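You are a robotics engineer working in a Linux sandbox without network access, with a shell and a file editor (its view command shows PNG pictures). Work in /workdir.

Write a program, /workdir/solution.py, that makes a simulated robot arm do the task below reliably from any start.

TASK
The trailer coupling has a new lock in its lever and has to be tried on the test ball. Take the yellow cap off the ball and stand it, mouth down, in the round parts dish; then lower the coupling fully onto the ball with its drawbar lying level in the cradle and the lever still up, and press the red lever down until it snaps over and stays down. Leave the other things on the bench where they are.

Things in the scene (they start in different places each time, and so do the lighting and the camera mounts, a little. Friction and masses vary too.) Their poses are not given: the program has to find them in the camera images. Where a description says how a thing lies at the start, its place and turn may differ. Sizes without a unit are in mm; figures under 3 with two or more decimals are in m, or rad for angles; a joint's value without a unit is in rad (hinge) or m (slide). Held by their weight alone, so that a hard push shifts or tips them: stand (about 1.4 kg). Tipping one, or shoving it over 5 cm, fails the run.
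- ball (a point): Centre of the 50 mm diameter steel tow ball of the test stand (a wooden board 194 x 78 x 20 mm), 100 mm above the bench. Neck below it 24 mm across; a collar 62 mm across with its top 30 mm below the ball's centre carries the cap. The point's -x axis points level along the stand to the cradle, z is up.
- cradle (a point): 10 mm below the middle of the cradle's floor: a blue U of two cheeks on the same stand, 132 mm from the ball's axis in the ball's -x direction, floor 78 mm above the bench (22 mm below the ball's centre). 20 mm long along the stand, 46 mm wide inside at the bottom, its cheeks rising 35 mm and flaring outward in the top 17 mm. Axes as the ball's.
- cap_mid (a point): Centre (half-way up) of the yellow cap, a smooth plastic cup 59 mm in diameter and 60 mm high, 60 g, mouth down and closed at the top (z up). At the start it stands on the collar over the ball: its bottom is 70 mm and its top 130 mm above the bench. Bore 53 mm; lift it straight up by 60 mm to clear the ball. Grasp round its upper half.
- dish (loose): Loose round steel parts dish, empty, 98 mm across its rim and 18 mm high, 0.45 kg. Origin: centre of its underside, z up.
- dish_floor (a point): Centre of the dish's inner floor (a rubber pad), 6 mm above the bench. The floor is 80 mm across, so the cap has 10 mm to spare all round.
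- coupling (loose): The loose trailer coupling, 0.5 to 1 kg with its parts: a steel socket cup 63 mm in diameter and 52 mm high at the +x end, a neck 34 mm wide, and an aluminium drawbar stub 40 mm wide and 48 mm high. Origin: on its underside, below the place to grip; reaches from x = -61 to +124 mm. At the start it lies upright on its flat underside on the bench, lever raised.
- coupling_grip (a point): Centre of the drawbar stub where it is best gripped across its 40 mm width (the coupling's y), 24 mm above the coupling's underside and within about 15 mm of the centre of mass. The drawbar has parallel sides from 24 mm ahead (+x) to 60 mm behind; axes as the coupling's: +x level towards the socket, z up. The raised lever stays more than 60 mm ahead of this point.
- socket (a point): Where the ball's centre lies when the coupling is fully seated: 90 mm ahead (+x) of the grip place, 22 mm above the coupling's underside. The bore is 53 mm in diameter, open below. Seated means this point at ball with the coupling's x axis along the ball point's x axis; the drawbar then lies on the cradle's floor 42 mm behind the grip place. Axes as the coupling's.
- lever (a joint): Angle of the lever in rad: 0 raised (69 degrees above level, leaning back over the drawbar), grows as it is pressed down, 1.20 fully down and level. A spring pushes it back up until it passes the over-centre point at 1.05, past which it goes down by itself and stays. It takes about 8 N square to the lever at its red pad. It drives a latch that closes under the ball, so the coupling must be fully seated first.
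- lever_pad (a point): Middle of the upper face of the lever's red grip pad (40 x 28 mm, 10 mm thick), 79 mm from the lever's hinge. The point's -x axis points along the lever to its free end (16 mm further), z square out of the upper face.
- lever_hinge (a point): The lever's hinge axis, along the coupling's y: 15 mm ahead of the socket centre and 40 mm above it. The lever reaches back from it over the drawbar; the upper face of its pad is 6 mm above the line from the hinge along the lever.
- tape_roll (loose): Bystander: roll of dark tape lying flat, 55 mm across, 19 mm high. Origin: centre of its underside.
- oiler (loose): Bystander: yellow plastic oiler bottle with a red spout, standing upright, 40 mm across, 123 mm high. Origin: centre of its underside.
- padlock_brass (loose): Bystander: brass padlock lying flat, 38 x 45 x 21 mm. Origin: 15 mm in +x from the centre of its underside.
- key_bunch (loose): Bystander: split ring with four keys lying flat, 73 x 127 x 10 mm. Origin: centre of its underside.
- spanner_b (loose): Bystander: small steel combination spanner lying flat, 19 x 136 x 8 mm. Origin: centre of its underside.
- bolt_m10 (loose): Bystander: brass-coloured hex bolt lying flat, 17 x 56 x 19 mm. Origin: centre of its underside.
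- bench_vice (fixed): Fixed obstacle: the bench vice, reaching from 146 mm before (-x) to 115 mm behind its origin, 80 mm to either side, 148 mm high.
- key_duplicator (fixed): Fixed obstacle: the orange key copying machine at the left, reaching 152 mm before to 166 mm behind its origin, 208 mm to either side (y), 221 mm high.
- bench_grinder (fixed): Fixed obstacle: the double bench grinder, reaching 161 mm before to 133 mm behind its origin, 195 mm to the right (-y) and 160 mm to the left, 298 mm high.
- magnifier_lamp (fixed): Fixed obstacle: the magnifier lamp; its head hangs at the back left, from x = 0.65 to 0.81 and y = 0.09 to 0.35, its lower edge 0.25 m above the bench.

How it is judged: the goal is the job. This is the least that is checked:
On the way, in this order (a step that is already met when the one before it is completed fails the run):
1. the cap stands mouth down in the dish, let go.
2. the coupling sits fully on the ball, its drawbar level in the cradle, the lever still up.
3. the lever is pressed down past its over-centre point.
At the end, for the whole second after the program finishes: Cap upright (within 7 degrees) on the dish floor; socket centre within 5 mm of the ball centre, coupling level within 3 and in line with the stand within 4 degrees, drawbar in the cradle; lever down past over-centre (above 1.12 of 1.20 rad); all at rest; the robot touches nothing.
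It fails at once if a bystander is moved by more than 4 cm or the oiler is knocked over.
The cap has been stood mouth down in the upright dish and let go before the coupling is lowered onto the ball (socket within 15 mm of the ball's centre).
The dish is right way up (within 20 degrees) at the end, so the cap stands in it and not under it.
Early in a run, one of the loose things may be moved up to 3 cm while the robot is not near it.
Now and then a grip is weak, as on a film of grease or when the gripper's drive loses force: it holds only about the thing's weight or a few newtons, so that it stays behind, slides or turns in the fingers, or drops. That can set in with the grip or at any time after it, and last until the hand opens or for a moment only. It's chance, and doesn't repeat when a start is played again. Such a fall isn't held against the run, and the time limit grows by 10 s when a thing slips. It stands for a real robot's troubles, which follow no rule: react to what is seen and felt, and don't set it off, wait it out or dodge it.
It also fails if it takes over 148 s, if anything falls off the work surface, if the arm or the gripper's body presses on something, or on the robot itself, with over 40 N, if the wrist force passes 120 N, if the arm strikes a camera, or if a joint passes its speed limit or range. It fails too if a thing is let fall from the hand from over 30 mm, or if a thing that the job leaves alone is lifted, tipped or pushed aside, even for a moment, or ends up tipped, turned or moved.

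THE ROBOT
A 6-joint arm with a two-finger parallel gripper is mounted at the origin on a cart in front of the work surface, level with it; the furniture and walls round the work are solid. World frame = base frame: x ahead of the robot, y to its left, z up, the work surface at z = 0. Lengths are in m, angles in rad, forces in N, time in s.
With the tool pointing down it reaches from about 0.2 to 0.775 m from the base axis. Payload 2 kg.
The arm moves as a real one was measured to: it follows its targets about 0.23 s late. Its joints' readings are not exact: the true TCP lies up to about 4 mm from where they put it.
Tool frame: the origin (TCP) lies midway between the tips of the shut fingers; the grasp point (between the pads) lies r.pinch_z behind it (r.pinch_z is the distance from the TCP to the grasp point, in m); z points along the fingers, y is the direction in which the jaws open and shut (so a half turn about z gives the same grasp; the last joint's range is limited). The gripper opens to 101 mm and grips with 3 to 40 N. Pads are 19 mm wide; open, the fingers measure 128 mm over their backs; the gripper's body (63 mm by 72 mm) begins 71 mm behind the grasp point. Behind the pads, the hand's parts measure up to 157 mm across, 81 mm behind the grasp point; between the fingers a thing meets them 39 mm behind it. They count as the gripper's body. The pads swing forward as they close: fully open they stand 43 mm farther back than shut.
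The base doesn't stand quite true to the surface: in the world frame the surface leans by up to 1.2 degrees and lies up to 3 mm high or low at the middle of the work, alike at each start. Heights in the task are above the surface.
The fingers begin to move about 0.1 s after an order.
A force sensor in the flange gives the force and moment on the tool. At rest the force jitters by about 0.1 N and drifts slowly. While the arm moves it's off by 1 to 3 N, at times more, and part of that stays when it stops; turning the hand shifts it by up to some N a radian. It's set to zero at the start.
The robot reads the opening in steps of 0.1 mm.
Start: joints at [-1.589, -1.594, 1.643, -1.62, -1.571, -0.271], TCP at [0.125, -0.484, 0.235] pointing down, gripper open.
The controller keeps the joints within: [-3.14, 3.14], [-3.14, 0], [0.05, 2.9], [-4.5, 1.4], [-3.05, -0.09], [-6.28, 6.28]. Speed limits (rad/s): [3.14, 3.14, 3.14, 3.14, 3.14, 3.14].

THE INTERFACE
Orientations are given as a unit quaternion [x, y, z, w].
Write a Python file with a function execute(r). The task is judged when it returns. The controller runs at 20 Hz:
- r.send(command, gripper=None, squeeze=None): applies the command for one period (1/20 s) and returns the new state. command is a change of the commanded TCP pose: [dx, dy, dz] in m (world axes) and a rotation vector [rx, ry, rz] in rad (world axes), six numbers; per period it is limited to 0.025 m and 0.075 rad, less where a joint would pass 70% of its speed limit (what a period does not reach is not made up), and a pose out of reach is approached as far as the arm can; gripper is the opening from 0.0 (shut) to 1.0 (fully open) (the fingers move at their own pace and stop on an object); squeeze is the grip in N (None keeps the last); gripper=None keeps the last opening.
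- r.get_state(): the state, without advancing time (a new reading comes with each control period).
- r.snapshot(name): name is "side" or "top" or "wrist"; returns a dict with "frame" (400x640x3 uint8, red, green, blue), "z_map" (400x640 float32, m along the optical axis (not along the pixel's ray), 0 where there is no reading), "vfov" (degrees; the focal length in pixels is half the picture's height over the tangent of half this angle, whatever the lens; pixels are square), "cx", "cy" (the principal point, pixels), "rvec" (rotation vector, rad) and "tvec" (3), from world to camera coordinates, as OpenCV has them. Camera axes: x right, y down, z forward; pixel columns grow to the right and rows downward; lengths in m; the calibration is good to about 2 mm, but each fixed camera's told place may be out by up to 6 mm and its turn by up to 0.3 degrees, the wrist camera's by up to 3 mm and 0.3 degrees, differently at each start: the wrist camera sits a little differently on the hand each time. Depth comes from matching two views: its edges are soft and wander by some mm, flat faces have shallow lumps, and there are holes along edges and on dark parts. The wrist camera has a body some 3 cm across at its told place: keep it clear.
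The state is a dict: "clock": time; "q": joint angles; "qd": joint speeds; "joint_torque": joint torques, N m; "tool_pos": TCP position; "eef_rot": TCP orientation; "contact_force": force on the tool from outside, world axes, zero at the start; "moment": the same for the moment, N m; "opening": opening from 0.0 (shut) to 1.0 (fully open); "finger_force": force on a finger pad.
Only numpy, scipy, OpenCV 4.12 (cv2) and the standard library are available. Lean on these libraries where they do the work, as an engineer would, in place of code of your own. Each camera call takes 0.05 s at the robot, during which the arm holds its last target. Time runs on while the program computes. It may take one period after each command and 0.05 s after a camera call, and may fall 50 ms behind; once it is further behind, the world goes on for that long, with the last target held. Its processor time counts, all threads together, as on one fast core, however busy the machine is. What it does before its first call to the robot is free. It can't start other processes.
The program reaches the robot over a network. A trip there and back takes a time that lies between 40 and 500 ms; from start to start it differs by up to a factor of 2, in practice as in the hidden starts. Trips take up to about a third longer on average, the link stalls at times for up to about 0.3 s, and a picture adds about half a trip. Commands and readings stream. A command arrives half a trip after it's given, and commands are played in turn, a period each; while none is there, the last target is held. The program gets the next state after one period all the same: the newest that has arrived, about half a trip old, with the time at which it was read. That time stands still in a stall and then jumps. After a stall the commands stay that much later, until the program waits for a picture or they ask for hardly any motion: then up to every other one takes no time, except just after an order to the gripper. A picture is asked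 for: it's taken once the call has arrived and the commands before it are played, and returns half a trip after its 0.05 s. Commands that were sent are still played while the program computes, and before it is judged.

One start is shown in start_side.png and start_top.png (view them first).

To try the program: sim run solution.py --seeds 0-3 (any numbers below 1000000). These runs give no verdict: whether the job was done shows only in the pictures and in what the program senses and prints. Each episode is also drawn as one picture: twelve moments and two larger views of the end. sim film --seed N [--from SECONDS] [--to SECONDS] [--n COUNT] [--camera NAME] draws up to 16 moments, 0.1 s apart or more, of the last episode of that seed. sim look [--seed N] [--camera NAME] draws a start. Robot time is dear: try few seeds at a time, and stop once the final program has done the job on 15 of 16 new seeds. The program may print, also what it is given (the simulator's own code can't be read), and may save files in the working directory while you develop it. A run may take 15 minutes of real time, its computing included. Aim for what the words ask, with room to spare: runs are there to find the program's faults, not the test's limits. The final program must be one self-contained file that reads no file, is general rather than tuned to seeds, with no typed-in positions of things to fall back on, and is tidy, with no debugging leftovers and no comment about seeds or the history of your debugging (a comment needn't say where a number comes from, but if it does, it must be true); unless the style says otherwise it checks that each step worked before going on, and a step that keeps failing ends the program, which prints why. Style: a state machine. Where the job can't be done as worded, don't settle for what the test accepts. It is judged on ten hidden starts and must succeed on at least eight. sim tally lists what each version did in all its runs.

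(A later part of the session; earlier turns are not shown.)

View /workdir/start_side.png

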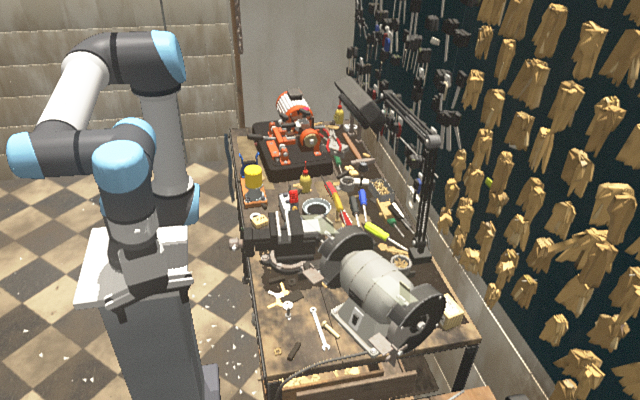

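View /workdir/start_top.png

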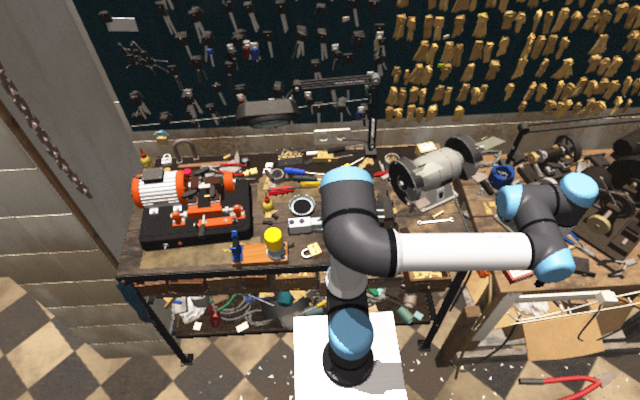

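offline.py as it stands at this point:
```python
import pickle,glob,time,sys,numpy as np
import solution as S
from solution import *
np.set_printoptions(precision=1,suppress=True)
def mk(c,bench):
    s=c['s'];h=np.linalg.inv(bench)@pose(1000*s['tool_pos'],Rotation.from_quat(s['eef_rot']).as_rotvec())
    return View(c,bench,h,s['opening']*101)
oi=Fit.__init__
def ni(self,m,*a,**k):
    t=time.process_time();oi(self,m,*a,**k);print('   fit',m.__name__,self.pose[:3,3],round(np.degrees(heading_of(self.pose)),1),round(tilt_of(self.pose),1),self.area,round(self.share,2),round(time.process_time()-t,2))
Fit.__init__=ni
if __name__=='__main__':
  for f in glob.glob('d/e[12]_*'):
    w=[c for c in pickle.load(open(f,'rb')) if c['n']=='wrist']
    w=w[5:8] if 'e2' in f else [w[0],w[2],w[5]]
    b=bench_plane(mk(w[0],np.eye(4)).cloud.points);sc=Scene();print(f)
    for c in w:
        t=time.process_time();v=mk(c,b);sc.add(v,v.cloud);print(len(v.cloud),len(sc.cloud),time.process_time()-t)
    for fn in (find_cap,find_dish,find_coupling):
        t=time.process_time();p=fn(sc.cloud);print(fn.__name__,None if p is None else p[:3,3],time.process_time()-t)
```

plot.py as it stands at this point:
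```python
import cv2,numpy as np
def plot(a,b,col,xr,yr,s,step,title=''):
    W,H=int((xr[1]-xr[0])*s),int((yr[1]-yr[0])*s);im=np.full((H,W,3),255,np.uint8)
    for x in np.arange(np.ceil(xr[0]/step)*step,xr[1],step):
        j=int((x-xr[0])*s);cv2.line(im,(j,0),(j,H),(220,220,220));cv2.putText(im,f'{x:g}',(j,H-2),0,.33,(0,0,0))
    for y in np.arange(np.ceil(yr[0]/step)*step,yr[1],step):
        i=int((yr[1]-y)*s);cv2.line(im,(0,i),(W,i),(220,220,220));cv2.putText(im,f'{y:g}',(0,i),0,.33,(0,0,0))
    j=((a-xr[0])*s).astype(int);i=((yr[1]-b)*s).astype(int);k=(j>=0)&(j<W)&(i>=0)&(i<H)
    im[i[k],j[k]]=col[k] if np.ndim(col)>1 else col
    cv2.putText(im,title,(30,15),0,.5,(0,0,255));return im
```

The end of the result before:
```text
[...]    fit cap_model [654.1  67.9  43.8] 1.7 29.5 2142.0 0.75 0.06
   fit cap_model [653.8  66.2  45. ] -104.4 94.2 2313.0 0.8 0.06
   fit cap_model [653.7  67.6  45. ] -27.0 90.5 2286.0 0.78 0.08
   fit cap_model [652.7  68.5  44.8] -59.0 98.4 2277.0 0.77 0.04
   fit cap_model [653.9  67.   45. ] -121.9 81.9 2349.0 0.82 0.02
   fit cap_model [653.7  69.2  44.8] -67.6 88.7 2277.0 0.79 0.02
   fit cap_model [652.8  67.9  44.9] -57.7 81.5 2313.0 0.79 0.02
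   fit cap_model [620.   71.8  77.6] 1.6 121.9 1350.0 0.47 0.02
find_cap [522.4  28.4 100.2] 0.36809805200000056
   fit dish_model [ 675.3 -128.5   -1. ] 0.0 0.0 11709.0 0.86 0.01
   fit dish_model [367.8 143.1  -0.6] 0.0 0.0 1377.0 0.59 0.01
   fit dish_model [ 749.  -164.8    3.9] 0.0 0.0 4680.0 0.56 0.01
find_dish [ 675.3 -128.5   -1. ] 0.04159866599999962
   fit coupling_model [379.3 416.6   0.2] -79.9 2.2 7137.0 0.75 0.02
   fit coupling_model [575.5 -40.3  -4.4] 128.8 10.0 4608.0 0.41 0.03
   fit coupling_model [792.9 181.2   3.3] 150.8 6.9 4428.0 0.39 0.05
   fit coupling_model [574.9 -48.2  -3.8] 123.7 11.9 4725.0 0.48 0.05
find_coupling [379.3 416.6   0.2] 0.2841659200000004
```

```bash
cd /workdir; python3 - <<'E' >/dev/null
from offline import *
from plot import *
w=[c for c in pickle.load(open('d/e1_83917.pkl','rb')) if c['n']=='wrist']
w2=[c for c in pickle.load(open('d/e2_24538.pkl','rb')) if c['n']=='wrist']
rows=[]
for c in (w[3],w[5],w2[9]):
    b=bench_plane(mk(c,np.eye(4)).cloud.points);v=mk(c,b);T=find_coupling(v.cloud)
    p=local(T,v.cloud.points);d=coupling_model(p);k=(d<14)&(p[:,2]>4);p=p[k];d=d[k]
    col=cv2.applyColorMap(np.clip((d+4)/8*255,0,255).astype(np.uint8)[:,None],cv2.COLORMAP_TURBO)[:,0]
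    k=p[:,0]>60;r=np.hypot(p[:,0]-90,p[:,1])
    ims=[plot(p[:,0],p[:,1],col,(-70,130),(-40,40),3,10),plot(p[:,0],p[:,2],col,(-70,130),(-5,75),3,10),plot(r[k],p[k,2],col[k],(0,50),(-5,75),3,10)]
    rows.append(cv2.erode(np.hstack(ims),np.ones((2,2))))
w=[c for c in pickle.load(open('d/e1_74151.pkl','rb')) if c['n']=='wrist']
c=w[3];b=bench_plane(mk(c,np.eye(4)).cloud.points);v=mk(c,b);T=find_dish(v.cloud);p=v.cloud.points-[T[0,3],T[1,3],0]
rows.append(plot(np.hypot(p[:,0],p[:,1]),p[:,2],(0,0,0),(0,135),(-5,25),10,5))
cv2.imwrite('m.png',np.vstack(rows))
E
cat > dev.py <<'E'
EXTRA = r'''
import pickle as _pk
np.set_printoptions(precision=1,suppress=True)
class _Rec:
    def __init__(s,r): s.r=r;s.log=[];s.shots=[];s.pinch_z=r.pinch_z;s.marks=[]
    def get_state(s): return s.r.get_state()
    def send(s,c,gripper=None,squeeze=None):
        st=s.r.send(c,gripper=gripper,squeeze=squeeze);s.log.append((np.array(c),gripper,st));return st
    def snapshot(s,n):
        c=s.r.snapshot(n);d=dict(c);d['s']=s.r.get_state();d['n']=n;s.shots.append(d);return c
_bf=best_fit
def best_fit(fits,area,share):
    f=max(fits,key=lambda f:f.score) if fits else None
    import sys
    if f: print('        fit',sys._getframe(1).f_code.co_name,len(fits),f.pose[:3,3],'hd %.1f tilt %.1f area %d share %.2f'%(np.degrees(heading_of(f.pose)),tilt_of(f.pose),f.area,f.share))
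    return _bf(fits,area,share)
_bo=best_option
def best_option(options,wanted):
    import sys
    b=_bo(options,wanted);o=[o for o in options if o[2] is b][0];room=o[1]()
    if o[0]>0 or room<wanted: print('        option',sys._getframe(1).f_code.co_name,'cost %.1f room %.1f'%(o[0],room))
    return b
_la=lever_angle
def lever_angle(c,T):
    a=_la(c,T);print('        lever',a);return a
_td=Job.touch_down
def _t(self,goal,support,speed):
    f0=self.arm.force;b=_td(self,goal,support,speed);print('        touch',b,'dz %.1f'%(self.arm.hand[2,3]-goal[2,3]),self.arm.force-f0,'support %.1f'%support);return b
Job.touch_down=_t
_in=Job.inspect
def _i(self):
    try: return _in(self)
    finally:
        e=difference(self.stand,self.coupling@pose(SOCKET));print('        seat err',e[:3],np.degrees(e[3:]))
Job.inspect=_i
def execute(r):
    rec=_Rec(r);job=Job(rec)
    try: job.run()
    finally:
        k=int(abs(rec.shots[0]['z_map'].sum()))%100000
        _pk.dump(dict(log=rec.log,shots=rec.shots,bench=job.arm.bench),open(f'd/r_{k}.pkl','wb'));print('saved',k)
'''
import sys
open('devrun.py','w').write(open('solution.py').read()+EXTRA+(open(sys.argv[1]).read() if len(sys.argv)>1 else ''))
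E
```

View /workdir/m.png

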